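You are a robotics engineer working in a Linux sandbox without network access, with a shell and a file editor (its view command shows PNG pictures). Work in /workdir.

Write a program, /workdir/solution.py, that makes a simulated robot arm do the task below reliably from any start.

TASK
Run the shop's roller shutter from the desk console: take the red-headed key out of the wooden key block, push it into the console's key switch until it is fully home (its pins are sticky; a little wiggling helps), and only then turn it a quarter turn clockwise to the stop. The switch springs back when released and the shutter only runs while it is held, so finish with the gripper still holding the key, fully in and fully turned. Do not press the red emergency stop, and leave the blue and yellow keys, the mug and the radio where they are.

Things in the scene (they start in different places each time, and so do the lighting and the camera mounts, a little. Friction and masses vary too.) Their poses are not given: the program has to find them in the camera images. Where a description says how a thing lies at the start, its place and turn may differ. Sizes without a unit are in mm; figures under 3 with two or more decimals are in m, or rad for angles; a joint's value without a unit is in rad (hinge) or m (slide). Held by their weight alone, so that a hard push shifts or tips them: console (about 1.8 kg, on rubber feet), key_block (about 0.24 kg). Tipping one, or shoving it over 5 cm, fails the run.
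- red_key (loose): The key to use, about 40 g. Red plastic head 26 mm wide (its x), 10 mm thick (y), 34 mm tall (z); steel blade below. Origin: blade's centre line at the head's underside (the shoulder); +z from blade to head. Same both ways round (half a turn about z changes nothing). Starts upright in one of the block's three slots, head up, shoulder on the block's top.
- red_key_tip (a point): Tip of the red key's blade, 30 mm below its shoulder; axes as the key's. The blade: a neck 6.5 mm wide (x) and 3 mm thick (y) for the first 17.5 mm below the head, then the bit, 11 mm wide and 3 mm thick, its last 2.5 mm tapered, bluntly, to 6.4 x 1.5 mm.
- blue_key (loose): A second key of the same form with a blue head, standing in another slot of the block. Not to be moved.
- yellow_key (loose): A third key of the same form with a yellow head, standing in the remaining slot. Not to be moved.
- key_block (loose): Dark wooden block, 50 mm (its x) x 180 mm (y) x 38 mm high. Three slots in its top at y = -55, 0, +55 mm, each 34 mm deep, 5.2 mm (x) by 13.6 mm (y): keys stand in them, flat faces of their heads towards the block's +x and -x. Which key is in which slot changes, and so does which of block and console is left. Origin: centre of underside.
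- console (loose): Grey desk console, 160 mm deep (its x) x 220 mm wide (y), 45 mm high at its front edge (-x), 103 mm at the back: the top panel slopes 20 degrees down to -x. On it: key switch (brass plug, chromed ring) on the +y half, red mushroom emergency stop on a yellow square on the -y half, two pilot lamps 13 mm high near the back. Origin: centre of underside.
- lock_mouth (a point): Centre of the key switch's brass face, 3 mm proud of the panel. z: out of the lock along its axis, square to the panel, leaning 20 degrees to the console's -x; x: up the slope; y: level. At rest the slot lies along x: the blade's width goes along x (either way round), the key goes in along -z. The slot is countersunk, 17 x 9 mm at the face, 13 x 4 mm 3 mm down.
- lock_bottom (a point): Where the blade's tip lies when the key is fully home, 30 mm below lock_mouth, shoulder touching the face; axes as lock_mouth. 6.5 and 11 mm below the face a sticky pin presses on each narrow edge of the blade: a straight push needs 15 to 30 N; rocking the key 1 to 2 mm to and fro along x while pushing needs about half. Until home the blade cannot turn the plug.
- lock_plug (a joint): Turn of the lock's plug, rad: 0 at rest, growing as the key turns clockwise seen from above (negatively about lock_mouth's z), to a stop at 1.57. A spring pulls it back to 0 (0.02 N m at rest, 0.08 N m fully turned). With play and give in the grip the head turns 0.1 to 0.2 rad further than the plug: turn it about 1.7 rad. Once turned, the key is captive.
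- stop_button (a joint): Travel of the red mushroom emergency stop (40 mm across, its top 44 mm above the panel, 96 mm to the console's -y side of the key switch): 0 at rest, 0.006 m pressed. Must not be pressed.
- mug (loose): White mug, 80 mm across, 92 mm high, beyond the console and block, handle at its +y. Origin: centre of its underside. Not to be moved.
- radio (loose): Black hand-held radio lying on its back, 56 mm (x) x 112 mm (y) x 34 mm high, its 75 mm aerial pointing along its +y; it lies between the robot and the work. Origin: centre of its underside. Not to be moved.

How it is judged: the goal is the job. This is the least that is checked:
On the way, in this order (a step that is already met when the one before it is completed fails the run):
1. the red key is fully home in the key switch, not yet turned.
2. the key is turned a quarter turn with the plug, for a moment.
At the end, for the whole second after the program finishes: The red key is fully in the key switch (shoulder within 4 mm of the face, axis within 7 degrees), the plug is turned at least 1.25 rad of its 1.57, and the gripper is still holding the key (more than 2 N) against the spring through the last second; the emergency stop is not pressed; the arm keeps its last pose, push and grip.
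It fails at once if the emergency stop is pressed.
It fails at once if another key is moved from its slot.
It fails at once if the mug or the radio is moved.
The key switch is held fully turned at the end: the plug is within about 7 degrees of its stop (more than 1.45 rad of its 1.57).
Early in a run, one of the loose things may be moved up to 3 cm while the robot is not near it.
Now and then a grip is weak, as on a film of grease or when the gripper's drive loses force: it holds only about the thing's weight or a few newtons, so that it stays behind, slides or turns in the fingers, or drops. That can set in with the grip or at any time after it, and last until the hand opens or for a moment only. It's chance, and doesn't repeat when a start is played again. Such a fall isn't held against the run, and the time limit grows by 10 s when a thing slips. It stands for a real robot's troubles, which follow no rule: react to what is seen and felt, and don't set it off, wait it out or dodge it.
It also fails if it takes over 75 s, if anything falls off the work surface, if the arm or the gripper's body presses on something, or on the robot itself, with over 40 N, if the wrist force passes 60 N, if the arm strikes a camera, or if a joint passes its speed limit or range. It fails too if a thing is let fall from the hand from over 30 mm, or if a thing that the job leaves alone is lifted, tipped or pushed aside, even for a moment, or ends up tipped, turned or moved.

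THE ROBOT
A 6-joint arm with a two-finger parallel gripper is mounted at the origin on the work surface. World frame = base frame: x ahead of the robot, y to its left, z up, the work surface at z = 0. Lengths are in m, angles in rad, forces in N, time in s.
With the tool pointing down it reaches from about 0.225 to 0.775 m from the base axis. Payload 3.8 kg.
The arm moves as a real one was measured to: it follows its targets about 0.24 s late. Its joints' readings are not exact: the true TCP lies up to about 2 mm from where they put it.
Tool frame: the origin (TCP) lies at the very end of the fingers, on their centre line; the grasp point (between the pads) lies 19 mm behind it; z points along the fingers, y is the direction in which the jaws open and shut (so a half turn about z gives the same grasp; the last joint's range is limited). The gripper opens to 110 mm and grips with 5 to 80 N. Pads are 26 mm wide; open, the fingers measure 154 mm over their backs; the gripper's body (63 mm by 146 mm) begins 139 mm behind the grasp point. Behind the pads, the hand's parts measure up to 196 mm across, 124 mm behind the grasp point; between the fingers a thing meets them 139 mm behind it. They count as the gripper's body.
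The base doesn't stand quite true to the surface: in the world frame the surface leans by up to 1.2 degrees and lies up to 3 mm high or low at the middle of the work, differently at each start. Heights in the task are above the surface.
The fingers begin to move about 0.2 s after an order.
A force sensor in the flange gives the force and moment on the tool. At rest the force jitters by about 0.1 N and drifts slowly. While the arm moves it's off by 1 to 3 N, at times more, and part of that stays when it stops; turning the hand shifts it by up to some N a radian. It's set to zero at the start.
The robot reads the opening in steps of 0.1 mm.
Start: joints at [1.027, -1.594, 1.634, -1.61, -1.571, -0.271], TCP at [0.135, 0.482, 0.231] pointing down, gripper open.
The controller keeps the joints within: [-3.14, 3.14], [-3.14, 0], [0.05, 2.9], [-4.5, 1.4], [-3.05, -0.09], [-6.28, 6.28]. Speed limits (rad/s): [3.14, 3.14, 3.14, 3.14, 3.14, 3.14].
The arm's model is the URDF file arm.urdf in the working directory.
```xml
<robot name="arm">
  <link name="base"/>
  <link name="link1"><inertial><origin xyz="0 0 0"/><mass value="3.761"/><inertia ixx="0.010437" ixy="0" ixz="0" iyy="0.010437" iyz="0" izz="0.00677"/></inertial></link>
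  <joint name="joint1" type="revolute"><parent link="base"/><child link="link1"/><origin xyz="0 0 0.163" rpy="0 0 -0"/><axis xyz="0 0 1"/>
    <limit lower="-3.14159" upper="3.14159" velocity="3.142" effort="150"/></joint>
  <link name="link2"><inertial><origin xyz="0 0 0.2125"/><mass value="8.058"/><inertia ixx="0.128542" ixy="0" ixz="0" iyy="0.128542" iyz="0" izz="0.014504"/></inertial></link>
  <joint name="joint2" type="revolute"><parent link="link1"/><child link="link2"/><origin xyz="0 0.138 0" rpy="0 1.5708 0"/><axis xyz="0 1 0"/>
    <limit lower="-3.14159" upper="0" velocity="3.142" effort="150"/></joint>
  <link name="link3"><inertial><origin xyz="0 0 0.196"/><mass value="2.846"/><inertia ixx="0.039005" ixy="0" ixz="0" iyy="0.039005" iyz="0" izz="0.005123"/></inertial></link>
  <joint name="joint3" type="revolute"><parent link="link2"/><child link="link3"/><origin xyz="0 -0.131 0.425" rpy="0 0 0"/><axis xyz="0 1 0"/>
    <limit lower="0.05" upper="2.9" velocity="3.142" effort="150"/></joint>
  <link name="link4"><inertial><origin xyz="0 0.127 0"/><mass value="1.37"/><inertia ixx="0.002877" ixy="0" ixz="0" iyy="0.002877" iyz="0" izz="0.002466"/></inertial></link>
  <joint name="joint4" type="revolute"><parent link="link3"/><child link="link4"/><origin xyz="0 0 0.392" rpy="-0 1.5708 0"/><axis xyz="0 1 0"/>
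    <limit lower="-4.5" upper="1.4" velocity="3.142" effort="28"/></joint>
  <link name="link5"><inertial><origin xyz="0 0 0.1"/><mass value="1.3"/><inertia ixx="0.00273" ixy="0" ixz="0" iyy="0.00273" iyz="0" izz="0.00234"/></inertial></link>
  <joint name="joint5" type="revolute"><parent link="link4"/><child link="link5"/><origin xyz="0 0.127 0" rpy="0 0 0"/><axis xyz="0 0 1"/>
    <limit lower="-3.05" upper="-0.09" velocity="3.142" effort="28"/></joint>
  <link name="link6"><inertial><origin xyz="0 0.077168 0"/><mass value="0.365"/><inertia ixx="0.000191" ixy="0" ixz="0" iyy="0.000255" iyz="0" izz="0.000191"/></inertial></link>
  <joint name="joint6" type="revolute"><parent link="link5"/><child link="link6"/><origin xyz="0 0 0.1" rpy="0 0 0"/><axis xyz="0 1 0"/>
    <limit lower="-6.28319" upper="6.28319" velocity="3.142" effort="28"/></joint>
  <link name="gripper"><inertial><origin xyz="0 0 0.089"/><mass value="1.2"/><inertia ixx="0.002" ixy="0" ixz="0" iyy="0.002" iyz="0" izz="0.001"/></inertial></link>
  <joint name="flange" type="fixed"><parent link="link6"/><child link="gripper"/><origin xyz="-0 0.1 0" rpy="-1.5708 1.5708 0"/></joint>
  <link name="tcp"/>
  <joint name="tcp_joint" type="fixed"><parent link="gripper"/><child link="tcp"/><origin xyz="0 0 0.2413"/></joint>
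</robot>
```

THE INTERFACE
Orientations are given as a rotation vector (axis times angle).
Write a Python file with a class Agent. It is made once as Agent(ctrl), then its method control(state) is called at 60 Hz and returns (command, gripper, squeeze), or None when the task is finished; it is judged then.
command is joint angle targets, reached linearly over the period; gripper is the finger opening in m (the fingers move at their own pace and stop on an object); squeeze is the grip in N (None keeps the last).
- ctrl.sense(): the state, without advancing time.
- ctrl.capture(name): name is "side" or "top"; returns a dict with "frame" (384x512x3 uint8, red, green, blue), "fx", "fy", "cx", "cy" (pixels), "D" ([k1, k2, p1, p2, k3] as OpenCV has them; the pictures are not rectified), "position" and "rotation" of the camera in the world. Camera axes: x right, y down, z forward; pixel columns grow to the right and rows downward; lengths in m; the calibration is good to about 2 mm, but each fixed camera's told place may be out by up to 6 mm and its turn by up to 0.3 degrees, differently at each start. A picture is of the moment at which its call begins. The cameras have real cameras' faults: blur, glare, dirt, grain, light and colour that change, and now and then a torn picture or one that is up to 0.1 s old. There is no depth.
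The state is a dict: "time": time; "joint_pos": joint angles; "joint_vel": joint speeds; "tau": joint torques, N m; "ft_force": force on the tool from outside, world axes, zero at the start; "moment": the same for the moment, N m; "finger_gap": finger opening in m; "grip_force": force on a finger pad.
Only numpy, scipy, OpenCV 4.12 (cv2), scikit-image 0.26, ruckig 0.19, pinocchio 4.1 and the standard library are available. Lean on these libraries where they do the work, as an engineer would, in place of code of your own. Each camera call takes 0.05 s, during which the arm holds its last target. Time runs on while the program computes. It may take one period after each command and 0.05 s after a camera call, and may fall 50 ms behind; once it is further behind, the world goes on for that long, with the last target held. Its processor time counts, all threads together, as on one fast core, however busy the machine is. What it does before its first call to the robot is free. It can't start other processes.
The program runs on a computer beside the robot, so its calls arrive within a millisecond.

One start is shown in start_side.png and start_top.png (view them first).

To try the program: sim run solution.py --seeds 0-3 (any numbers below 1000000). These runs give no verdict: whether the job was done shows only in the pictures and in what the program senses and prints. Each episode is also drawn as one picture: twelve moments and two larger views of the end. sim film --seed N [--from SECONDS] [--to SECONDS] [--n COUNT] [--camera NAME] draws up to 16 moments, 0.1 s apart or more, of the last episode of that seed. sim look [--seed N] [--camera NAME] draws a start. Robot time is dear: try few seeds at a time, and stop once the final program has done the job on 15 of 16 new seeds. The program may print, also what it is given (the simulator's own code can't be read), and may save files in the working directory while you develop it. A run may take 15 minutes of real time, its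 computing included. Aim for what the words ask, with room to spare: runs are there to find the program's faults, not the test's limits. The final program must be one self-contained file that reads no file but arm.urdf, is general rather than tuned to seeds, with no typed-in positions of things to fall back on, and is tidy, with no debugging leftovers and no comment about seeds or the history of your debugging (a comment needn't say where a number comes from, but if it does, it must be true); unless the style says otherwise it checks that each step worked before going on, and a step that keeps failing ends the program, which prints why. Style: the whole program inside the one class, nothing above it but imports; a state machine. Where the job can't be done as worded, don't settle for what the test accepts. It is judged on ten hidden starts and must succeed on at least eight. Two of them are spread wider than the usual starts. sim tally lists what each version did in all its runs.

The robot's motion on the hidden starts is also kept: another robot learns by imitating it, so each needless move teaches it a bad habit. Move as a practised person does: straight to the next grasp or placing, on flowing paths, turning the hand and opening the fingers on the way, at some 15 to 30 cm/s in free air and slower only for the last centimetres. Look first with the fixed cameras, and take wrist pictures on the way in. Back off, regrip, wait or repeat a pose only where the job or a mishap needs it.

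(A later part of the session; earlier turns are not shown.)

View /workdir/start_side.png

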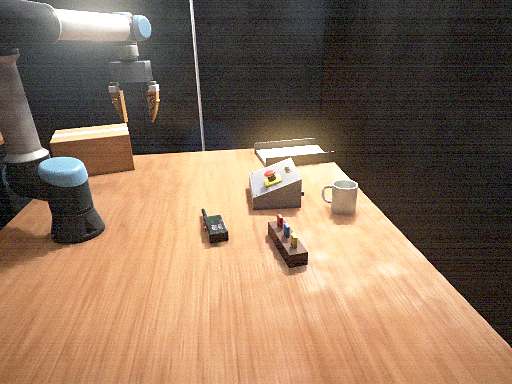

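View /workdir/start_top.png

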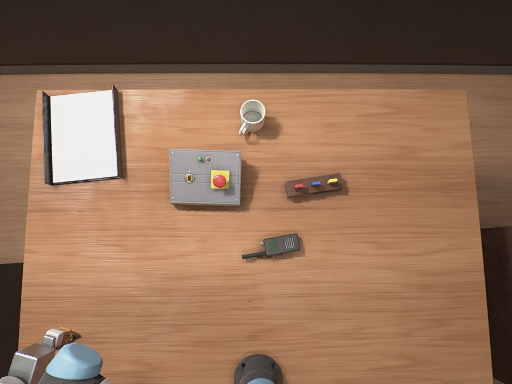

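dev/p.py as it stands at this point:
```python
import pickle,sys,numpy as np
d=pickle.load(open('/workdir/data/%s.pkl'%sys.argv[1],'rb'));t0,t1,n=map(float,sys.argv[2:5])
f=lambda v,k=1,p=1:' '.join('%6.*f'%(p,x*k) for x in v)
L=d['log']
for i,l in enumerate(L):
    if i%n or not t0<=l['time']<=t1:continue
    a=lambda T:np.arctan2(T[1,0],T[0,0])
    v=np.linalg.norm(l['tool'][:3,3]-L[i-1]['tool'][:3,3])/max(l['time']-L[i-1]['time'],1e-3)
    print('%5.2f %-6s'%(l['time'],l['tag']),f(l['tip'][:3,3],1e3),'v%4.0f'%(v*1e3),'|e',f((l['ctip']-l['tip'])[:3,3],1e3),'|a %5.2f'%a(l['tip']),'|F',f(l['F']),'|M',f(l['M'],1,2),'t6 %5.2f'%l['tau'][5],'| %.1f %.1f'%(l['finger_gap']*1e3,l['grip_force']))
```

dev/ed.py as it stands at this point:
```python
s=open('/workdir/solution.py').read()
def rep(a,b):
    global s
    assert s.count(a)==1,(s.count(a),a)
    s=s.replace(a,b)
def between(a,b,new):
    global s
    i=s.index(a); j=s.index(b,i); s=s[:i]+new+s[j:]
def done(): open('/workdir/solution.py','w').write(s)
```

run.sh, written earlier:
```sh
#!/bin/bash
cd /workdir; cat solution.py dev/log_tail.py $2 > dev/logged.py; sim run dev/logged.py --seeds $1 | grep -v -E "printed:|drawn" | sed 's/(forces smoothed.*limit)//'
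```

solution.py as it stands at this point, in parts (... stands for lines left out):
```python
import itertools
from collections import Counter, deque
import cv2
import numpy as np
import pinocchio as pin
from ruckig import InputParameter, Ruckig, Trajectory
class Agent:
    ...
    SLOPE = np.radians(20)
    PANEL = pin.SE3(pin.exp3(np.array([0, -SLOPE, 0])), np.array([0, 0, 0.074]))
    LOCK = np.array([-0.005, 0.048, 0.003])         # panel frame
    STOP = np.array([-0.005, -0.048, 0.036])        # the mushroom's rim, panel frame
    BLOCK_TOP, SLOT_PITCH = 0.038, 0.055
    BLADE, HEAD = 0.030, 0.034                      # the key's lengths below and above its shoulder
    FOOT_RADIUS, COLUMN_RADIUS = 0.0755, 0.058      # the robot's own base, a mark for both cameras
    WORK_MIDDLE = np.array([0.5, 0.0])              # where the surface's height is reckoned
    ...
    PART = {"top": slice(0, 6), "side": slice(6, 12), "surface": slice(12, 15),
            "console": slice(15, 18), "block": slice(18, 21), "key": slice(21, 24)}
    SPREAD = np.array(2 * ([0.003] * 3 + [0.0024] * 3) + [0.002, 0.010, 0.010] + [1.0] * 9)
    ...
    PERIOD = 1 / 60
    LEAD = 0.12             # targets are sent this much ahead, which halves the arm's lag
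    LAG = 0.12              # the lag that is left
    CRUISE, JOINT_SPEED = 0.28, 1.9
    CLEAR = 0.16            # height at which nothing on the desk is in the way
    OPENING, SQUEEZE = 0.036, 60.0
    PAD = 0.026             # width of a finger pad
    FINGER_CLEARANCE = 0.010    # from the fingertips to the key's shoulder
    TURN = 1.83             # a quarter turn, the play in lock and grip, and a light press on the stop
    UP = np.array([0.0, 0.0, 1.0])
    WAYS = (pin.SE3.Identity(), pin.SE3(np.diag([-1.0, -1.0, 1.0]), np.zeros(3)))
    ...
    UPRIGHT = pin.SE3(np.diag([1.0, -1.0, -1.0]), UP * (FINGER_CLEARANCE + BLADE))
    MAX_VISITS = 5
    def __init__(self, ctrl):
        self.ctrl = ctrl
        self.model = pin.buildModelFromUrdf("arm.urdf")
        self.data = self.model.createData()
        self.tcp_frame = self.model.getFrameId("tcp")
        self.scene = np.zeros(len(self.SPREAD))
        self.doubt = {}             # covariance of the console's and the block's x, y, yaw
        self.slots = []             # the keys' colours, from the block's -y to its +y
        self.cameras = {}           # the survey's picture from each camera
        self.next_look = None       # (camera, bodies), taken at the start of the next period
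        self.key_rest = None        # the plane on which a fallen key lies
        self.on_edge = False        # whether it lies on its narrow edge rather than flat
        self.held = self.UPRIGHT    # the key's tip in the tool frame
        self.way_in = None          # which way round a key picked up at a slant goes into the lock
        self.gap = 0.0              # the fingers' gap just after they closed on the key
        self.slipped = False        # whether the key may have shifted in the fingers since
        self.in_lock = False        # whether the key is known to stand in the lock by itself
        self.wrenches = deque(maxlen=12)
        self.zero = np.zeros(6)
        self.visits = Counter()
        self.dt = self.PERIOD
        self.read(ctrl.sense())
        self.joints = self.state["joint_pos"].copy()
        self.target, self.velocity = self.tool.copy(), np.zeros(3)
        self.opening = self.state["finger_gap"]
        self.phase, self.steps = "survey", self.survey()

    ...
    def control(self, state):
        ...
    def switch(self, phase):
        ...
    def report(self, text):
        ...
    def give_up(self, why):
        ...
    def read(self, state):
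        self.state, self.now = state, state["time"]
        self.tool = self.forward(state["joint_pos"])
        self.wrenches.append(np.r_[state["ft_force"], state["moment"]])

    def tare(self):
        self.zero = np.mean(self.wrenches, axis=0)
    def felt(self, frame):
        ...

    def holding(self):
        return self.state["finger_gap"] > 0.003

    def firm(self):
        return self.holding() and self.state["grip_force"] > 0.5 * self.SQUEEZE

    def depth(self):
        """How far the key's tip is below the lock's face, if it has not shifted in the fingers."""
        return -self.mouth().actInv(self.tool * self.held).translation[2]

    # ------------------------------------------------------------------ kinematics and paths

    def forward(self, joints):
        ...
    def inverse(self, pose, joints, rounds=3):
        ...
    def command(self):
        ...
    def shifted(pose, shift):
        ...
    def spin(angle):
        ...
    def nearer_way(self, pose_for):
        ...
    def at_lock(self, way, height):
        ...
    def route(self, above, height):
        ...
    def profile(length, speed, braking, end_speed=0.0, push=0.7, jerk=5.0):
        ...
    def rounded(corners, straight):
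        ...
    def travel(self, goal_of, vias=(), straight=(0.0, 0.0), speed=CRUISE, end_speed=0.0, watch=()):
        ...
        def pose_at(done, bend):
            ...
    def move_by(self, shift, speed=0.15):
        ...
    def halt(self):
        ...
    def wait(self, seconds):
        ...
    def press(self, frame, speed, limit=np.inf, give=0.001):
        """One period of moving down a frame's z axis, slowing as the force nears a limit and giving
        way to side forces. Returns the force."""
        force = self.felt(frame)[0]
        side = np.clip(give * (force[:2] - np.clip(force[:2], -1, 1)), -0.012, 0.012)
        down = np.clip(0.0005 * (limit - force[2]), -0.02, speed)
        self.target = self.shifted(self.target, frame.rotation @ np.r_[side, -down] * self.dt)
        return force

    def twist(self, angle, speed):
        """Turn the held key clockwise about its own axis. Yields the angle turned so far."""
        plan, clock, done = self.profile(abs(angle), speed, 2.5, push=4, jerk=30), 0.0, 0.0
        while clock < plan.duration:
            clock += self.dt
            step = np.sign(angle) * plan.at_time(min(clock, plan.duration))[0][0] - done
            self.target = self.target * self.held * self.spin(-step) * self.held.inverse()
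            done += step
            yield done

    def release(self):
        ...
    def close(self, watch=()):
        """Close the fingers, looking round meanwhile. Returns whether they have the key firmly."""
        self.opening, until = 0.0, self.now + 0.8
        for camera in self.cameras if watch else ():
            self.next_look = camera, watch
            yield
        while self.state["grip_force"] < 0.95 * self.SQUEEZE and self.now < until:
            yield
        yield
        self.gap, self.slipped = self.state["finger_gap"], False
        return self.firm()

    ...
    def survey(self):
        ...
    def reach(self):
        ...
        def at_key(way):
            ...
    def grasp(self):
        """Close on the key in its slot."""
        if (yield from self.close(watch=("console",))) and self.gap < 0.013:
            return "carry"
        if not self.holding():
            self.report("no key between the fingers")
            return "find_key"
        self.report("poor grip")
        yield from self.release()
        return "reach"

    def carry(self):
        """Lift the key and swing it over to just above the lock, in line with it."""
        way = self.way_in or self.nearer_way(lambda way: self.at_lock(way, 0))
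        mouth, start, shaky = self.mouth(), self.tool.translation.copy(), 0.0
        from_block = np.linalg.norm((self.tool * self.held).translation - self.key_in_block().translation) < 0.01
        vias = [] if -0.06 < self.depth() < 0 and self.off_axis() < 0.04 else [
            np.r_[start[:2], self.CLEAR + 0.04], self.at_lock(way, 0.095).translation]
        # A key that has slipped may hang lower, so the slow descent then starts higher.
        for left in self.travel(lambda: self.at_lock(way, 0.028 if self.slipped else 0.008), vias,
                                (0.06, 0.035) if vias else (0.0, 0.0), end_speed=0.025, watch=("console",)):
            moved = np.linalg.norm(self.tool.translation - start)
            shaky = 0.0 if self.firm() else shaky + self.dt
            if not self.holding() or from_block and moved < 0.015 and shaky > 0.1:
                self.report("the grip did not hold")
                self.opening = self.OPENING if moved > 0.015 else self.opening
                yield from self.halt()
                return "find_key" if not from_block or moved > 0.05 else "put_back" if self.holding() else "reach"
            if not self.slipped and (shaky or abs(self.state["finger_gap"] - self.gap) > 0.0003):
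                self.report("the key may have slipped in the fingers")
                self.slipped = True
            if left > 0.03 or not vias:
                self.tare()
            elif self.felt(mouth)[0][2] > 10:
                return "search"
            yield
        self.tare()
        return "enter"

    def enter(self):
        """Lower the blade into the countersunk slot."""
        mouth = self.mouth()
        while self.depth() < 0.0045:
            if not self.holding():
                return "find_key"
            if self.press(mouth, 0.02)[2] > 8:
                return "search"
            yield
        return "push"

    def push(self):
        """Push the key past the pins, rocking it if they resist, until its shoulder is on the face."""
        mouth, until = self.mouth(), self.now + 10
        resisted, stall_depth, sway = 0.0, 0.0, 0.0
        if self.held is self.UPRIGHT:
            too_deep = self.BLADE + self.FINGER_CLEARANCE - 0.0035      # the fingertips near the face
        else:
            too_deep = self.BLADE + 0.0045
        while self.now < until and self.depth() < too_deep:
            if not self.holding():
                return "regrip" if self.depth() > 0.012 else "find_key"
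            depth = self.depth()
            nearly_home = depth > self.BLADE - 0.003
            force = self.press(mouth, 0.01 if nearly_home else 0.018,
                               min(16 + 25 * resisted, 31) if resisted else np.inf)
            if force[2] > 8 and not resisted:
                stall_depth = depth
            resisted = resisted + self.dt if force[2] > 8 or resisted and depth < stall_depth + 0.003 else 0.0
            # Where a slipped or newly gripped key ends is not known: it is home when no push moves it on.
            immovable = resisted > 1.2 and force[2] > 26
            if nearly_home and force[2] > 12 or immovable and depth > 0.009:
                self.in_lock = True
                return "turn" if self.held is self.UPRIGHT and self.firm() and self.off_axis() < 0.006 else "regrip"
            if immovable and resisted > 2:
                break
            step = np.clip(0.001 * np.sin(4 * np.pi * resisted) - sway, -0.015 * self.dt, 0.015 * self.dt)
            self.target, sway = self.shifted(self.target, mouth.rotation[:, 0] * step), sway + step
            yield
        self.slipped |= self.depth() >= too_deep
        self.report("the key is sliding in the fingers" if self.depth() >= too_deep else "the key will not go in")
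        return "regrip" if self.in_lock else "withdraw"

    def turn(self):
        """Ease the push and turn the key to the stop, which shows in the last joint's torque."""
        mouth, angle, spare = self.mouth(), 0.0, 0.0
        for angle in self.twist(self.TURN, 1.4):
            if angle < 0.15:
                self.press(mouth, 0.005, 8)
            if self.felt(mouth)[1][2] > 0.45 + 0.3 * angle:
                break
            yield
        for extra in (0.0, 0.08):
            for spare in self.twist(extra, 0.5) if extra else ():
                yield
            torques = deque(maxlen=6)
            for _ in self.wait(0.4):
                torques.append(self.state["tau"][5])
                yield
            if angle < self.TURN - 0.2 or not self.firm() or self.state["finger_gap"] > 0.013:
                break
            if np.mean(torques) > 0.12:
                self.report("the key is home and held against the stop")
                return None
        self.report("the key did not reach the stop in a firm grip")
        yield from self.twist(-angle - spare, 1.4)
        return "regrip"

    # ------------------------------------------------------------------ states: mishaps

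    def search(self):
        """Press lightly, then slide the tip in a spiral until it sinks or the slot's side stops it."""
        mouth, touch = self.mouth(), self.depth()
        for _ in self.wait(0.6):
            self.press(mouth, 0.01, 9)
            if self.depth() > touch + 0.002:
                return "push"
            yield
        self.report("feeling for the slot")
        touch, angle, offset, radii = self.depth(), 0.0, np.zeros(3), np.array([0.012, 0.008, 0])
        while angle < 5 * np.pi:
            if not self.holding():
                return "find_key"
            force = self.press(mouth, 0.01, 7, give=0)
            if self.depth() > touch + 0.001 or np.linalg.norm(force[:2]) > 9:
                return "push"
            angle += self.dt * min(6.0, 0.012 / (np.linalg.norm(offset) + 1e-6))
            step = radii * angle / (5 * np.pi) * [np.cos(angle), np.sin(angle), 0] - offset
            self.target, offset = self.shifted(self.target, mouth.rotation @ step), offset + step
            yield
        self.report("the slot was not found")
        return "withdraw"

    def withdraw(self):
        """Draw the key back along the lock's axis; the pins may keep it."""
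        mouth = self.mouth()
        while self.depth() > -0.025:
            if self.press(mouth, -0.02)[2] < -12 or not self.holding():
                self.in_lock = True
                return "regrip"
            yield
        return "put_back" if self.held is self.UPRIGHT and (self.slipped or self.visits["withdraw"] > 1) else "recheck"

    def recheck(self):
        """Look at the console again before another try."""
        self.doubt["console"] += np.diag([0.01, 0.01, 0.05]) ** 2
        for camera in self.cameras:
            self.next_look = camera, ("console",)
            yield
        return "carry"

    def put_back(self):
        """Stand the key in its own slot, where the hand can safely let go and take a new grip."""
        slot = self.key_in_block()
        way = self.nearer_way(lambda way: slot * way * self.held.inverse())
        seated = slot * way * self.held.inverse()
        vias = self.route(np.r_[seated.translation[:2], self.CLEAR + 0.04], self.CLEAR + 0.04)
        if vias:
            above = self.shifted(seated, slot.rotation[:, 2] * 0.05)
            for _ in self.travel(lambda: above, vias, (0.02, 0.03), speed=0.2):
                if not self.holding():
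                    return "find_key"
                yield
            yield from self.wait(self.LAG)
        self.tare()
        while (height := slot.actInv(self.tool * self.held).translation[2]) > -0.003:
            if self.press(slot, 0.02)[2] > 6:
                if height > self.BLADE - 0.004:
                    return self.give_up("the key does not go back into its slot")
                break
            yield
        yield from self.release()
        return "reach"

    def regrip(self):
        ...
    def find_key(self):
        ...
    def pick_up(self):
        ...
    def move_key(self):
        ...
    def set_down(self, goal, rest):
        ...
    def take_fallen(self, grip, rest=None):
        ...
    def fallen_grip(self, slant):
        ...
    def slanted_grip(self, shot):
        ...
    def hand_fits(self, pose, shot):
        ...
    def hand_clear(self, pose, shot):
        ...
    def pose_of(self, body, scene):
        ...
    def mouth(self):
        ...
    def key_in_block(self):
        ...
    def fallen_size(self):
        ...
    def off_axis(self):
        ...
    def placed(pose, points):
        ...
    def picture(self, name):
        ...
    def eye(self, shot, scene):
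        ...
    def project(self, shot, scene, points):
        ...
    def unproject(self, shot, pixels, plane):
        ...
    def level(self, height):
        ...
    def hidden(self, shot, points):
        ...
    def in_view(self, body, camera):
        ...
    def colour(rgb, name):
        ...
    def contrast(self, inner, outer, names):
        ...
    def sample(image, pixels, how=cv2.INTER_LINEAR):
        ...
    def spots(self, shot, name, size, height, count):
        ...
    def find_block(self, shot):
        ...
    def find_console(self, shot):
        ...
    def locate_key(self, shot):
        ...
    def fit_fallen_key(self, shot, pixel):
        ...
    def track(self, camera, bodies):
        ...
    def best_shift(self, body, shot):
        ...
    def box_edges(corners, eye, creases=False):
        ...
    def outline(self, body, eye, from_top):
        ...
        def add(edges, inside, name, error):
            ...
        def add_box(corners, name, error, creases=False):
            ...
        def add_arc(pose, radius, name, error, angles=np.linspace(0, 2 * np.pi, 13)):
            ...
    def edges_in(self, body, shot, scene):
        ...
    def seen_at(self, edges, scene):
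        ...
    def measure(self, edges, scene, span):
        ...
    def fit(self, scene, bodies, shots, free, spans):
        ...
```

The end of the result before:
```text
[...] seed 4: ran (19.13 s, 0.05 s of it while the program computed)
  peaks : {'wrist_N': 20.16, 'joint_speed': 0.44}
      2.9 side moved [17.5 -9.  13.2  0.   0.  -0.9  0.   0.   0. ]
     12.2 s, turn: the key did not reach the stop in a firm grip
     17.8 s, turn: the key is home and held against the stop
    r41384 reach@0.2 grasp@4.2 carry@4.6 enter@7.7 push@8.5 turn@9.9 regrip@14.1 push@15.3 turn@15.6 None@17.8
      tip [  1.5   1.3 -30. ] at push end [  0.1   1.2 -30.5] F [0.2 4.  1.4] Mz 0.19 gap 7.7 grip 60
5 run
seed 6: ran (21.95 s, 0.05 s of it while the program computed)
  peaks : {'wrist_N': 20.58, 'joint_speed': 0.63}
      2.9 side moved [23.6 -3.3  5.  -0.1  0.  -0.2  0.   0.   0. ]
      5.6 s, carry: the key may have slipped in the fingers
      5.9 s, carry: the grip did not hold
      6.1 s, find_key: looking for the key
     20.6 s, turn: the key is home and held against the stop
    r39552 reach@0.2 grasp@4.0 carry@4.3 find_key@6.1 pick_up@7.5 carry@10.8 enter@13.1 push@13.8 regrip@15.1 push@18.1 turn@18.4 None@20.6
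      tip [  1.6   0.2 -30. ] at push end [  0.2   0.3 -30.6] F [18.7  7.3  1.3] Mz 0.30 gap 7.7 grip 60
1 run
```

```bash
cd /workdir; python dev/p.py r40268 7.1 21 10
```

```text
 7.25 search    0.7   -0.9   -2.3 v  10 |e   -0.7    0.9   -1.3 |a  0.00 |F   -0.6    0.7   19.8 |M   0.42   0.07  -0.01 t6 -0.03 | 7.7 60.0
 7.42 search    0.8   -1.1   -2.2 v   3 |e   -0.9    1.1   -0.7 |a  0.00 |F    0.2   -0.6   15.2 |M  -0.11  -0.25  -0.01 t6 -0.00 | 7.7 60.0
 7.58 search    0.7   -0.9   -1.8 v   2 |e   -0.8    1.0   -0.7 |a  0.00 |F    0.4   -1.4   11.4 |M  -0.48  -0.41   0.00 t6 -0.00 | 7.7 60.0
 7.75 search    0.6   -0.8   -1.7 v   1 |e   -0.6    0.8   -0.7 |a  0.00 |F    0.6   -0.7   10.8 |M  -0.18  -0.31   0.00 t6  0.00 | 7.7 60.0
 7.92 search    0.7   -0.6   -1.6 v   2 |e   -0.4    1.1   -0.5 |a  0.00 |F   -0.1   -1.2    9.2 |M  -0.34  -0.12  -0.00 t6  0.01 | 7.7 60.0
 8.08 search    0.5   -0.1   -1.5 v   6 |e   -1.4    1.0   -0.5 |a  0.00 |F    0.7   -0.8    8.1 |M  -0.28  -0.29   0.00 t6 -0.03 | 7.7 60.0
 8.25 search   -0.8    0.3   -1.4 v  10 |e   -1.6   -0.2   -0.5 |a  0.00 |F    0.9    0.3    7.9 |M   0.11  -0.43   0.01 t6 -0.00 | 7.7 60.0
 8.42 search   -1.9   -0.6   -1.4 v   8 |e   -0.3   -0.7   -0.4 |a  0.00 |F    0.7    0.9    9.0 |M   0.39  -0.23   0.01 t6  0.02 | 7.7 60.0
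 8.58 search   -1.6   -2.0   -1.3 v  11 |e    1.4   -0.4   -0.4 |a  0.00 |F   -1.4    0.8    8.1 |M   0.27   0.35   0.00 t6  0.06 | 7.7 60.0
 8.75 search    0.7   -2.8   -1.3 v  17 |e    1.9    0.7   -0.4 |a  0.00 |F   -1.0   -0.4    6.2 |M  -0.03   0.37  -0.00 t6  0.01 | 7.7 60.0
 8.92 search    3.1   -2.2   -1.4 v  14 |e    1.1    1.2   -0.4 |a  0.00 |F   -0.5   -0.3    3.7 |M  -0.10  -0.13  -0.00 t6 -0.02 | 7.7 60.0
 9.08 search    4.6   -0.9   -1.7 v   9 |e    0.2    1.2   -0.5 |a  0.00 |F    0.3   -0.5    2.0 |M  -0.08  -0.22  -0.01 t6 -0.00 | 7.7 60.0
 9.25 search    5.0    0.5   -2.1 v   7 |e   -0.5    1.2   -0.5 |a  0.00 |F    1.5   -0.8    1.8 |M  -0.24  -0.51   0.01 t6 -0.01 | 7.7 60.0
 9.42 search    4.8    1.2   -2.2 v   5 |e   -1.5    1.7   -0.8 |a  0.00 |F    2.1   -4.0    3.4 |M  -1.45  -0.92  -0.00 t6 -0.01 | 7.7 60.0
 9.58 search    3.6    1.7   -2.0 v  10 |e   -2.7    2.1   -1.0 |a  0.00 |F    3.3   -6.0    8.1 |M  -2.20  -1.24  -0.01 t6 -0.03 | 7.7 60.0
 9.75 search    0.9    2.3   -1.8 v  21 |e   -2.9    1.7   -1.0 |a  0.00 |F    0.1   -5.2   12.2 |M  -1.94  -0.05  -0.02 t6 -0.02 | 7.7 60.0
 9.92 search   -1.8    2.4   -1.6 v  16 |e   -2.6    0.8   -0.8 |a  0.00 |F    1.0   -3.6   10.6 |M  -1.26  -0.58  -0.01 t6 -0.01 | 7.7 60.0
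10.08 search   -4.1    2.0   -1.5 v  12 |e   -2.0    0.1   -0.7 |a  0.00 |F    2.0   -1.6    9.6 |M  -0.53  -0.59  -0.01 t6 -0.00 | 7.7 60.0
10.25 search   -5.8    1.4   -1.5 v  11 |e   -1.1   -0.5   -0.5 |a  0.00 |F    0.1    0.3    8.7 |M   0.25  -0.01  -0.00 t6  0.02 | 7.7 60.0
10.42 search   -6.7    0.3   -1.5 v   8 |e   -0.6   -0.7   -0.4 |a  0.00 |F    0.5    1.0    7.2 |M   0.37  -0.10   0.00 t6  0.02 | 7.7 60.0
10.58 search   -7.0   -1.0   -1.5 v   8 |e   -0.1   -0.8   -0.4 |a  0.00 |F   -0.1    1.2    6.9 |M   0.43   0.07   0.01 t6  0.02 | 7.7 60.0
10.75 search   -6.7   -2.4   -1.5 v   9 |e    0.5   -0.7   -0.4 |a  0.00 |F   -0.9    1.0    7.6 |M   0.42   0.35   0.02 t6  0.01 | 7.7 60.0
10.92 search   -5.8   -3.7   -1.5 v  10 |e    1.1   -0.6   -0.3 |a  0.00 |F   -1.6    0.8    8.2 |M   0.34   0.68  -0.00 t6  0.03 | 7.7 60.0
11.08 search   -4.0   -4.9   -1.3 v  12 |e    1.6   -0.3   -0.4 |a  0.00 |F   -1.5    0.8    8.6 |M   0.22   0.41  -0.00 t6  0.02 | 7.7 60.0
11.25 search   -1.7   -5.7   -1.3 v  16 |e    2.1    0.1   -0.3 |a  0.00 |F   -1.6    0.9    7.9 |M   0.42   0.50  -0.00 t6  0.01 | 7.7 60.0
11.42 search    1.2   -5.7   -1.3 v  17 |e    2.1    0.4   -0.3 |a  0.00 |F   -1.5    1.6    6.8 |M   0.72   0.49  -0.00 t6  0.01 | 7.7 60.0
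11.58 search    4.1   -5.2   -1.4 v  15 |e    1.6    0.7   -0.3 |a  0.00 |F    0.1    0.1    2.1 |M   0.17  -0.12  -0.00 t6 -0.00 | 7.7 60.0
11.75 search    6.1   -4.3   -1.9 v  13 |e    1.3    0.8   -0.4 |a -0.00 |F   -0.3   -0.4    0.2 |M  -0.00   0.01   0.01 t6 -0.01 | 7.7 60.0
11.92 search    7.7   -3.2   -2.5 v  11 |e    0.9    0.9   -0.4 |a -0.00 |F   -0.4   -0.1    0.6 |M  -0.00  -0.00  -0.01 t6 -0.01 | 7.7 60.0
12.08 push      8.7   -2.0   -3.0 v  10 |e    0.3    0.3   -1.6 |a -0.00 |F   -0.2   -0.7    0.4 |M   0.01  -0.01   0.00 t6 -0.00 | 7.7 60.0
12.25 push      9.0   -1.7   -5.4 v  17 |e    0.0   -0.0   -2.3 |a -0.00 |F   -0.2    0.1    0.7 |M  -0.00   0.01   0.00 t6 -0.01 | 7.7 60.0
12.42 push      8.6   -1.7   -8.4 v  21 |e    0.3   -0.0   -2.2 |a -0.00 |F   -2.6   -0.5    1.2 |M   0.07   0.91  -0.00 t6  0.00 | 7.7 60.0
12.58 push      8.5   -1.7  -11.4 v  16 |e    0.1    0.0   -2.2 |a -0.00 |F   -1.2    0.4    3.1 |M   0.14   0.50   0.01 t6 -0.00 | 7.7 60.0
12.75 push      8.7   -1.7  -14.4 v  17 |e   -0.0   -0.0   -2.3 |a -0.00 |F   -0.1   -0.1    2.6 |M   0.13  -0.11  -0.00 t6  0.00 | 7.7 60.0
12.92 push      8.7   -1.7  -17.3 v  18 |e   -0.1    0.0   -2.4 |a  0.00 |F    0.7   -0.1    1.9 |M   0.03  -0.10   0.01 t6  0.00 | 7.7 60.0
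13.08 push      8.8   -1.7  -20.3 v  18 |e   -0.2    0.0   -2.3 |a  0.00 |F    1.1   -0.1    1.0 |M  -0.01  -0.46   0.00 t6 -0.01 | 7.7 60.0
13.25 push      8.9   -1.8  -23.3 v  18 |e   -0.1    0.1   -2.4 |a  0.00 |F    1.5   -0.4    0.9 |M  -0.14  -0.41  -0.01 t6 -0.00 | 7.7 60.0
13.42 push      8.7   -1.8  -26.4 v  18 |e    0.0    0.1   -2.3 |a -0.00 |F   -0.2   -0.9    0.8 |M  -0.19  -0.02   0.00 t6 -0.00 | 7.7 60.0
13.58 push      8.7   -1.7  -29.2 v  14 |e    0.1    0.1   -1.4 |a -0.00 |F   -0.3   -0.9    0.8 |M  -0.22  -0.01   0.00 t6 -0.02 | 7.7 60.0
13.75 push      8.8   -1.9  -30.8 v   7 |e    0.3    0.3   -1.4 |a  0.00 |F   -1.4    1.5   11.2 |M   0.55   0.49   0.00 t6 -0.00 | 7.7 60.0
13.92 regrip    9.2   -2.4  -30.6 v   1 |e   -0.2    0.4   -0.3 |a  0.00 |F   -0.1   -0.5    4.7 |M  -0.24   0.02   0.01 t6  0.01 | 7.7 60.0
14.08 regrip    8.9   -2.0  -30.8 v   1 |e   -0.0    0.0   -0.0 |a  0.00 |F    0.1   -0.0    1.0 |M   0.01  -0.03  -0.01 t6  0.00 | 31.1 0.0
14.25 regrip    8.8   -2.0  -30.8 v   4 |e   -2.4    0.5    0.2 |a  0.00 |F    0.3   -0.1    1.0 |M  -0.00  -0.08   0.00 t6 -0.06 | 35.9 0.0
14.42 regrip    4.6   -1.0  -30.5 v  39 |e   -4.1    0.9    0.4 |a  0.00 |F   -0.1   -0.1    0.8 |M   0.01  -0.07   0.00 t6  0.02 | 36.0 0.0
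14.58 regrip    0.4   -0.1  -30.0 v  10 |e   -0.4    0.1    0.0 |a -0.00 |F   -0.4    0.1    0.7 |M   0.01  -0.01   0.00 t6  0.05 | 36.0 0.0
14.75 regrip    0.0   -0.0  -30.0 v   1 |e   -0.0    0.0   -0.0 |a -0.00 |F    0.3   -0.1    0.7 |M  -0.00  -0.05   0.00 t6 -0.00 | 36.0 0.0
14.92 regrip   -0.0   -0.0  -30.0 v   1 |e    0.0    0.0   -0.0 |a  0.00 |F    0.0    0.3   -0.1 |M  -0.01  -0.02  -0.00 t6 -0.00 | 36.0 0.0
15.08 regrip    0.0   -0.0  -30.0 v   1 |e   -0.0    0.0   -0.0 |a  0.00 |F   -0.0   -0.4    0.3 |M  -0.08   0.00   0.01 t6 -0.01 | 11.3 0.0
15.25 push      0.0   -0.7  -30.0 v   6 |e   -0.0    0.3   -1.3 |a  0.00 |F   -0.6   -3.1    0.5 |M  -1.19   0.08  -0.05 t6 -0.04 | 7.7 60.0
15.42 push      0.0   -0.7  -31.6 v  11 |e   -0.0    0.2   -1.4 |a  0.00 |F    0.1   -1.5    0.6 |M  -0.43  -0.02  -0.02 t6 -0.01 | 9.8 3.9
15.58 push      0.0   -0.8  -33.3 v  10 |e   -0.0    0.2   -1.4 |a  0.00 |F   -0.7   -1.3    0.4 |M  -0.38  -0.02  -0.01 t6 -0.02 | 9.8 3.7
15.75 push      0.0   -0.8  -35.0 v  10 |e   -0.0    0.2   -1.4 |a  0.00 |F   -0.6   -0.6    0.2 |M  -0.37  -0.02  -0.02 t6 -0.00 | 9.8 3.7
15.92 regrip    0.0   -0.8  -36.6 v  10 |e    0.0    0.0    0.0 |a  0.00 |F   -0.4   -0.9    0.4 |M  -0.37  -0.00  -0.02 t6 -0.01 | 9.8 3.7
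16.08 regrip   -0.0   -0.9  -36.7 v   2 |e    0.0    0.1    0.1 |a -0.00 |F   -0.8   -1.1    0.0 |M  -0.33  -0.00  -0.01 t6 -0.01 | 9.8 3.7
16.25 regrip    0.0   -0.8  -36.7 v   0 |e    0.0    0.0    0.0 |a  0.00 |F   -0.7   -0.1    0.4 |M   0.01  -0.02  -0.01 t6 -0.00 | 33.0 0.0
16.42 regrip   -0.0   -0.7  -36.4 v   7 |e    0.0    0.1    3.4 |a -0.00 |F   -0.5   -0.1   -0.1 |M  -0.01  -0.01  -0.01 t6 -0.03 | 35.9 0.0
16.58 regrip   -0.1   -0.4  -30.3 v  60 |e    0.1    0.2    7.6 |a -0.00 |F   -0.9    0.0   -0.6 |M  -0.00  -0.01  -0.00 t6 -0.01 | 36.0 0.0
16.75 regrip    0.1   -0.2  -21.5 v  37 |e   -0.1    0.2    2.5 |a  0.00 |F   -0.3    0.3    0.6 |M   0.00  -0.00   0.00 t6  0.03 | 36.0 0.0
16.92 regrip    0.1   -0.1  -19.1 v   3 |e   -0.1    0.1    0.1 |a  0.00 |F   -0.2   -0.1   -0.1 |M   0.01  -0.00  -0.00 t6  0.01 | 36.0 0.0
17.08 regrip    0.0   -0.0  -19.0 v   0 |e   -0.0    0.0   -0.0 |a  0.00 |F   -0.3   -0.0   -0.0 |M  -0.01  -0.01   0.01 t6  0.00 | 36.0 0.0
17.25 regrip    0.0   -0.0  -19.0 v   0 |e   -0.0    0.0   -0.0 |a -0.00 |F    0.0   -0.0    0.0 |M  -0.01   0.00  -0.00 t6  0.01 | 36.0 0.0
17.42 push      0.0   -0.1  -19.0 v   1 |e   -0.0    0.1   -0.6 |a  0.00 |F   -0.1   -0.3   -0.0 |M  -0.21  -0.02   0.00 t6 -0.01 | 5.4 60.0
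17.58 push      0.4   -0.4  -20.0 v  11 |e    0.0    0.4   -2.4 |a  0.00 |F   -0.3    1.3   11.5 |M   0.40   0.14  -0.01 t6 -0.02 | 5.4 60.0
17.75 push      1.5   -1.1  -20.8 v   4 |e   -1.0    1.4   -1.3 |a  0.00 |F   -2.6    3.4   24.7 |M   1.12   1.11  -0.03 t6 -0.07 | 5.5 60.0
17.92 push      0.8   -1.0  -20.6 v   8 |e   -2.1    1.5   -1.5 |a  0.00 |F   -0.1    1.3   21.0 |M   0.27   0.23  -0.03 t6 -0.01 | 5.5 60.0
18.08 push      0.3   -0.9  -20.7 v   5 |e   -0.2    1.4   -1.9 |a  0.00 |F    0.6    1.2   22.8 |M   0.31  -0.16  -0.01 t6  0.05 | 5.5 60.0
18.25 push      1.4   -0.9  -21.0 v   5 |e   -1.2    1.7   -2.0 |a  0.00 |F   -2.4    2.2   28.1 |M   0.81   1.01  -0.01 t6 -0.06 | 5.5 60.0
18.42 push      0.9   -1.0  -21.1 v   7 |e   -2.4    1.9   -2.1 |a  0.00 |F   -0.5    1.8   29.7 |M   0.65   0.28  -0.02 t6 -0.02 | 5.5 60.0
18.58 push      0.5   -0.9  -21.0 v   4 |e   -0.6    1.9   -2.2 |a  0.00 |F    0.5    1.4   29.9 |M   0.41  -0.17  -0.00 t6  0.04 | 5.5 60.0
18.75 turn      1.4   -0.9  -21.2 v   4 |e   -1.3    2.0   -1.9 |a  0.00 |F   -2.3    1.1   31.1 |M   0.47   0.95  -0.03 t6 -0.06 | 5.5 60.0
18.92 turn      1.1   -0.7  -20.8 v   7 |e   -1.1    1.8   -0.7 |a -0.00 |F   -1.7   -1.1   22.3 |M  -0.29   0.70  -0.01 t6  0.41 | 5.5 60.0
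19.08 turn      0.5   -0.2  -20.1 v   4 |e   -0.6    1.2   -0.7 |a -0.06 |F   -0.8   -2.2   12.3 |M  -0.54   0.35   0.03 t6  0.84 | 5.5 60.0
19.25 turn      0.4    0.1  -20.0 v   1 |e   -0.5    0.9   -0.8 |a -0.22 |F    1.5   -2.4   11.4 |M  -0.10   0.20   0.07 t6  0.61 | 5.5 60.0
19.42 turn      0.5    0.2  -20.0 v   1 |e   -0.6    0.8   -0.8 |a -0.44 |F    1.7   -2.6   12.4 |M   0.28   0.17   0.12 t6  0.20 | 5.4 60.2
19.58 turn      0.5    0.4  -20.0 v   2 |e   -0.6    0.6   -0.8 |a -0.67 |F    2.1   -2.2   13.4 |M   0.94   0.07   0.08 t6  0.14 | 5.4 60.3
19.75 turn      1.1    0.9  -20.0 v   7 |e   -1.2    0.1   -0.8 |a -0.91 |F    6.6   -1.4   12.9 |M   1.92  -1.53   0.02 t6  0.10 | 5.4 60.8
19.92 turn      1.5    1.2  -20.0 v   3 |e   -1.6   -0.1   -0.8 |a -1.14 |F    8.4   -0.8   13.1 |M   2.43  -2.19   0.04 t6  0.16 | 5.4 61.3
20.08 turn      2.0    1.5  -20.0 v   3 |e   -2.1   -0.5   -0.8 |a -1.37 |F   10.0    0.0   13.4 |M   3.12  -3.28   0.03 t6  0.04 | 5.3 61.4
20.25 turn      2.5    1.4  -19.9 v   3 |e   -2.6   -0.4   -0.9 |a -1.58 |F   14.3   -3.0    9.5 |M   2.32  -4.50  -0.00 t6 -0.32 | 5.3 61.5
20.42 turn      2.8    1.2  -19.8 v   2 |e   -2.9   -0.2   -1.0 |a -1.73 |F   14.6   -5.9    7.9 |M   1.80  -5.17  -0.03 t6 -0.38 | 5.3 61.5
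20.58 turn      2.9    1.1  -19.7 v   0 |e   -3.0   -0.1   -1.1 |a -1.81 |F   14.8   -7.9    7.9 |M   1.43  -5.48  -0.03 t6 -0.37 | 5.3 61.5
20.75 turn      2.9    1.1  -19.7 v   1 |e   -3.0   -0.0   -1.1 |a -1.83 |F   15.0   -7.9    8.0 |M   1.41  -5.50  -0.04 t6  0.07 | 5.3 61.5
20.92 turn      2.9    1.1  -19.7 v   0 |e   -3.0   -0.0   -1.1 |a -1.83 |F   14.9   -7.9    8.0 |M   1.40  -5.51  -0.04 t6  0.15 | 5.3 61.5
```

```bash
cd /workdir; cat > dev/edit5.py <<'EOF'
from ed import *
rep('''        self.in_lock = False        # whether''','''        self.firm_at = 0.0          # when the grip was last felt to be firm
        self.taken_at = None        # the tool's pose when the fingers last closed
        self.in_lock = False        # whether''')
rep('''        self.wrenches.append(np.r_[state["ft_force"], state["moment"]])
''','''        self.wrenches.append(np.r_[state["ft_force"], state["moment"]])
        if self.firm():
            self.firm_at = self.now
''')
rep('''    def depth(self):''','''    def grip_failed(self):
        """Whether the key is gone or the fingers have stopped squeezing it. Also notes a slip."""
        if not self.slipped and (not self.firm() or abs(self.state["finger_gap"] - self.gap) > 0.0003):
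            self.report("the key may have slipped in the fingers")
            self.slipped = True
        return not self.holding() or self.now - self.firm_at > 0.3

    def depth(self):''')
rep('''self.gap, self.slipped = self.state["finger_gap"], False''','''self.gap, self.slipped, self.taken_at = self.state["finger_gap"], False, self.target.copy()''')
between("    def carry(self):","    def push(self):",'''    def carry(self):
        """Lift the key and swing it over to just above the lock, in line with it."""
        mouth, way = self.mouth(), self.way_in or self.nearer_way(lambda way: self.at_lock(way, 0))
        vias, straight = [], (0.0, 0.0)
        if self.off_axis() > 0.04 or self.depth() > 0:
            vias = [np.r_[self.target.translation[:2], self.CLEAR + 0.04], self.at_lock(way, 0.095).translation]
            straight = 0.06, 0.035
        # A key that has slipped may hang lower, so the slow descent then starts higher.
        for left in self.travel(lambda: self.at_lock(way, 0.028 if self.slipped else 0.008), vias, straight,
                                end_speed=0.025, watch=("console",)):
            if self.grip_failed():
                self.report("the grip did not hold")
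                lifted = np.linalg.norm(self.tool.translation - self.taken_at.translation)
                yield from self.halt()
                if self.holding():
                    return "put_back"
                return "reach" if self.held is self.UPRIGHT and lifted < 0.05 else "find_key"
            if left > 0.03 or not vias:
                self.tare()
            elif self.felt(mouth)[0][2] > 10:
                return "search"
            yield
        self.tare()
        return "enter"

    def enter(self):
        """Lower the blade into the countersunk slot."""
        mouth = self.mouth()
        while self.depth() < 0.0045:
            if self.grip_failed():
                return "withdraw" if self.holding() else "find_key"
            if self.press(mouth, 0.02)[2] > 8:
                return "search"
            yield
        return "push"

''')
between("    def push(self):","    # ------------------------------------------------------------------ states: mishaps",'''    def push(self):
        """Push the key past the pins, rocking it if they resist, until its shoulder is on the face."""
        mouth, until = self.mouth(), self.now + 10
        resisted, resisted_at, sway = 0.0, 0.0, 0.0
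        # Any deeper and the fingertips, not the key's shoulder, would be what meets the face.
        deepest = self.BLADE + (self.FINGER_CLEARANCE - 0.0035 if self.held is self.UPRIGHT else 0.0045)
        while self.now < until and resisted < 2.5:
            depth = self.depth()
            if self.grip_failed() or depth > deepest:
                self.report("the grip did not hold")
                self.in_lock |= not self.slipped_early(depth, deepest)
                self.slipped = True
                return "regrip" if self.in_lock else "withdraw"
            nearly_home = depth > self.BLADE - 0.003
            limit = min(16 + 25 * resisted, 31) if resisted else np.inf
            force = self.press(mouth, 0.01 if nearly_home else 0.018, limit)[2]
            if not resisted:
                resisted_at = depth
            resisted = resisted + self.dt if (force > 8 or resisted) and depth < resisted_at + 0.004 else 0.0
            # Where a slipped or newly gripped key ends is not known: it is home when no push moves it on.
            if nearly_home and force > 12 or resisted > 1.2 and force > 26 and depth > 0.009:
                return self.arrive()
            step = np.clip(0.001 * np.sin(4 * np.pi * resisted) - sway, -0.015 * self.dt, 0.015 * self.dt)
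            self.target, sway = self.shifted(self.target, mouth.rotation[:, 0] * step), sway + step
            yield
        self.report("the key will not go in")
        return "regrip" if self.in_lock else "withdraw"

    def arrive(self):
        """The key is home: note where the lock was felt to be, and choose the next state."""
        self.in_lock = True
        if self.held is not self.UPRIGHT or self.slipped and self.off_axis() > 0.005:
            return "regrip"
        if not self.slipped:
            felt_at = (self.tool * self.held).act(self.depth() * self.UP)
            self.scene[self.PART["console"]][:2] += (felt_at - self.mouth().translation)[:2]
        return "turn"

    def turn(self):
        """Ease the push and turn the key to the stop, which shows in the last joint's torque."""
        mouth, angle, further = self.mouth(), 0.0, 0.0
        for angle in self.twist(self.TURN, 1.4):
            if angle < 0.15:
                self.press(mouth, 0.005, 8)
            self.give_way(mouth)
            if self.felt(mouth)[1][2] > 0.45 + 0.3 * angle or self.grip_failed():
                break
            yield
        while angle > self.TURN - 0.2 and further < 0.1:
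            torques = deque(maxlen=6)
            for _ in self.wait(0.4):
                torques.append(self.state["tau"][5])
                yield
            if not self.firm() or self.state["finger_gap"] > 0.013:
                break
            if np.mean(torques) > 0.12:
                self.report("the key is home and held against the stop")
                return None
            further += 0.07
            yield from self.twist(0.07, 0.5)
        self.report("the key did not reach the stop in a firm grip")
        yield from self.wait(self.LAG)
        yield from self.twist(-angle - further, 1.4)
        return "regrip"

''')
rep('''                self.in_lock |= not self.slipped_early(depth, deepest)
''','''                self.in_lock |= depth < deepest and firm_depth > 0.014       # it is past both pins
''')
rep('''        resisted, resisted_at, sway = 0.0, 0.0, 0.0
''','''        resisted, resisted_at, firm_depth, sway = 0.0, 0.0, 0.0, 0.0
''')
rep('''            nearly_home = depth > self.BLADE - 0.003
''','''            if self.firm():
                firm_depth = depth
            nearly_home = depth > self.BLADE - 0.003
''')
rep('''    def twist(self''','''    def give_way(self, frame):
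        """Follow where the arm is pushed aside by over 1 mm; turning the hand upsets the force sensor."""
        aside = (self.tool.translation - self.target.translation) @ frame.rotation * [1, 1, 0]
        self.target = self.shifted(self.target, frame.rotation @ (aside - np.clip(aside, -0.001, 0.001)) * 4 * self.dt)

    def twist(self''')
rep('''            if not self.holding():
                return "find_key"
            force = self.press(mouth, 0.01, 7, give=0)''','''            if self.grip_failed():
                return "withdraw" if self.holding() else "find_key"
            force = self.press(mouth, 0.01, 8, give=0)''')
rep('''            angle += self.dt * min(6.0,''','''            angle += (force[2] > 4) * self.dt * min(6.0,''')
between("        mouth = self.mouth()\n        while self.depth() > -0.025","    def recheck",'''        mouth, start = self.mouth(), self.depth()
        while self.depth() > -0.025:
            if self.press(mouth, -0.02 if self.depth() > start - 0.015 else -0.04)[2] < -12 or not self.holding():
                self.in_lock = True
                return "regrip"
            yield
        return "put_back" if self.slipped or self.visits["withdraw"] > 1 else "recheck"

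''')
rep("down = np.clip(0.0005 * (limit - force[2]), -0.02, speed)","down = min(max(0.0005 * (limit - force[2]), -0.02), speed)")
rep('''        """Stand the key in its own slot, where the hand can safely let go and take a new grip."""
''','''        """Return the key to where it was taken from; there the hand can safely let go for a new grip."""
        if self.held is not self.UPRIGHT:
            yield from self.set_down(self.taken_at, self.key_rest)
            yield from self.release()
            return "find_key"
''')
between("        vias = self.route(np.r_[seated","            for _ in self.travel(lambda: above, vias, (0.02",'''        above = self.shifted(seated, slot.rotation[:, 2] * 0.05)
        if slot.actInv(self.target * self.held).translation[2] > 0.05 or np.linalg.norm((self.target.translation - seated.translation)[:2]) > 0.003:
            vias = self.route(np.r_[seated.translation[:2], self.CLEAR + 0.04], self.CLEAR + 0.04)
''')
rep('''        if slot.actInv(self.target * self.held).translation[2] > 0.05 or np.linalg.norm((self.target.translation - seated.translation)[:2]) > 0.003:
''','''        if np.linalg.norm(self.target.translation - seated.translation) > 0.05:
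''')
rep('''            yield from self.wait(self.LAG)
        self.tare()
        while (height''','''        yield from self.wait(self.LAG)
        self.tare()
        while (height''')
done()
EOF
python dev/edit5.py
cat >> dev/xf.py <<'E'
    def read(s,st):
        if s.shots and s.t0 is not None and not s.over and s.phase==s.fault()[0] and s.fault()[2]==.0131:
            st=dict(st,grip_force=60.,finger_gap=s.gap)
        elif s.shots and s.t0 is not None and s.over and s.fault()[2]==.0131 and s.now<s.t0+s.fault()[1]+s.fault()[3]+.27 and s.state['finger_gap']>.003 and st['finger_gap']>.003:
            st=dict(st,grip_force=60.,finger_gap=s.gap)
        super().read(st)
E
(cat dev/xf.py; echo "FAULTS={35605:[7,-3,0],39126:('grasp',.0,.0131,.62),41386:('carry',.6,.0098,99),39573:('push',.5,.0098,99),38430:('carry',.8,.016,.15),37493:('carry',1.5,.016,.15),42111:('carry',.5,.016,.15)}") | sed "s/39126:('grasp',.0,.0131,.62)/39126:('carry',.0,.0131,.42)/" > dev/x3.py; dev/run.sh 7-13 dev/x3.py
```

```text
seed 7: ran (15.4 s, 0.05 s of it while the program computed)
  peaks : {'wrist_N': 27.48, 'joint_speed': 0.63}
      3.5 side moved [-13.3  -7.8  -4.8   0.    0.    0.    0.    0.    0. ]
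      7.3 s, search: feeling for the slot
     14.1 s, turn: the key is home and held against the stop
    r35605 reach@0.2 grasp@3.4 carry@3.8 enter@6.1 search@6.7 push@9.8 turn@11.8 None@14.1
      tip [  0.4   0.4 -32.8] at push end [ -7.8   1.3 -30.9] F [13.9  1.9  0. ] Mz 0.16 gap 7.7 grip 60
seed 8: ran (17.67 s, 0.05 s of it while the program computed)
  peaks : {'wrist_N': 21.74, 'joint_speed': 0.53}
      1.5 top moved [15.2  3.  -1.5  0.  -0.1 -0.2  0.   0.   0. ]
      5.1 s, carry: the key may have slipped in the fingers
      5.1 s, carry: the grip did not hold
      5.3 s, find_key: looking for the key
     16.4 s, turn: the key is home and held against the stop
    r39126 reach@0.2 grasp@4.0 carry@4.3 find_key@5.3 reach@6.7 grasp@8.7 carry@9.0 enter@11.9 push@12.7 turn@14.1 None@16.4
      tip [  0.8   0.3 -29.5] at push end [ -0.1   1.3 -29.8] F [17.7  6.8  1.3] Mz 0.06 gap 7.7 grip 60
seed 9: ran (23.92 s, 0.05 s of it while the program computed)
  peaks : {'wrist_N': 23.85, 'joint_speed': 0.44}
      1.5 top moved [18.6  7.7 -0.4 -0.  -0.  -0.3  0.   0.   0. ]
      4.6 s, carry: the key may have slipped in the fingers
      5.0 s, carry: the grip did not hold
     10.9 s, carry: the key may have slipped in the fingers
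     11.2 s, carry: the grip did not hold
     22.6 s, turn: the key is home and held against the stop
    r41386 reach@0.2 grasp@3.5 carry@3.9 put_back@5.2 reach@10.0 grasp@10.4 carry@10.7 put_back@11.4 reach@15.3 grasp@15.6 carry@16.0 enter@18.1 push@18.9 turn@20.3 None@22.6
      tip [  0.1   0.2 -29.7] at push end [  0.1  -0.7 -30.1] F [-0.7  6.5  3.6] Mz 0.18 gap 6.7 grip 60
seed 10: ran (15.57 s, 0.05 s of it while the program computed)
  peaks : {'wrist_N': 34.6, 'joint_speed': 0.61}
      4.3 top moved [  6.9 -19.9  -3.    0.    0.    0.    0.    0.    0. ]
      9.1 s, push: the key may have slipped in the fingers
      9.4 s, push: the grip did not hold
     14.3 s, turn: the key is home and held against the stop
    r39573 reach@0.2 grasp@4.3 carry@4.6 enter@7.6 push@8.3 regrip@9.4 push@10.7 turn@12.0 None@14.3
      tip [  0.   -0.4 -19.3] at push end [  1.9   0.3 -20.8] F [ 6.4 -3.2  5.9] Mz 0.43 gap 7.4 grip 60
seed 11: ran (26.7 s, 0.05 s of it while the program computed)
  peaks : {'wrist_N': 32.29, 'joint_speed': 0.59}
      3.9 top moved [-8.4 25.5 -1.7  0.   0.   0.   0.   0.   0. ]
      5.2 s, carry: the key may have slipped in the fingers
      5.5 s, carry: the grip did not hold
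      5.7 s, find_key: looking for the key
     18.2 s, push: the key may have slipped in the fingers
     18.5 s, push: the grip did not hold
     20.1 s, push: the key may have slipped in the fingers
     20.4 s, push: the grip did not hold
     25.4 s, turn: the key is home and held against the stop
    r38430 reach@0.2 grasp@3.9 carry@4.2 find_key@5.7 pick_up@7.1 carry@10.3 enter@12.8 push@13.5 regrip@15.1 push@18.1 regrip@18.5 push@20.0 regrip@20.4 push@21.8 turn@23.1 None@25.4
      tip [ -0.9  -0.7 -19.3] at push end [  2.7   1.1 -21.5] F [-6.9 -5.5 15.2] Mz 0.11 gap 3.5 grip 60
seed 12: ran (21.48 s, 0.05 s of it while the program computed)
  peaks : {'wrist_N': 20.49, 'joint_speed': 0.6}
      2.6 top moved [-13.1   9.   -1.2   0.    0.    0.    0.    0.    0. ]
      4.7 s, carry: the key may have slipped in the fingers
      4.9 s, carry: the grip did not hold
      5.1 s, find_key: looking for the key
     20.2 s, turn: the key is home and held against the stop
    r37493 reach@0.2 grasp@2.6 carry@3.0 find_key@5.1 pick_up@6.5 carry@9.8 enter@12.1 push@12.8 regrip@14.3 push@17.7 turn@17.9 None@20.2
      tip [  0.5  -0.3 -30.2] at push end [  0.3  -0.9 -30.5] F [ 7.  -2.6  3.9] Mz 0.10 gap 7.6 grip 60
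seed 13: ran (22.38 s, 0.05 s of it while the program computed)
  peaks : {'wrist_N': 22.85, 'joint_speed': 0.63}
      1.0 side moved [ -6.2 -27.   -0.3  -0.    0.   -0.2   0.    0.    0. ]
      4.5 s, carry: the key may have slipped in the fingers
      4.8 s, carry: the grip did not hold
      5.0 s, find_key: looking for the key
     21.1 s, turn: the key is home and held against the stop
    r42111 reach@0.2 grasp@3.4 carry@3.8 find_key@5.0 pick_up@6.4 carry@9.6 enter@13.4 push@14.2 regrip@15.8 push@18.6 turn@18.8 None@21.1
      tip [  0.1  -0.1 -30.3] at push end [  0.2  -0.7 -30.5] F [-2.6  3.8  4.8] Mz 0.17 gap 7.6 grip 60
7 run
```

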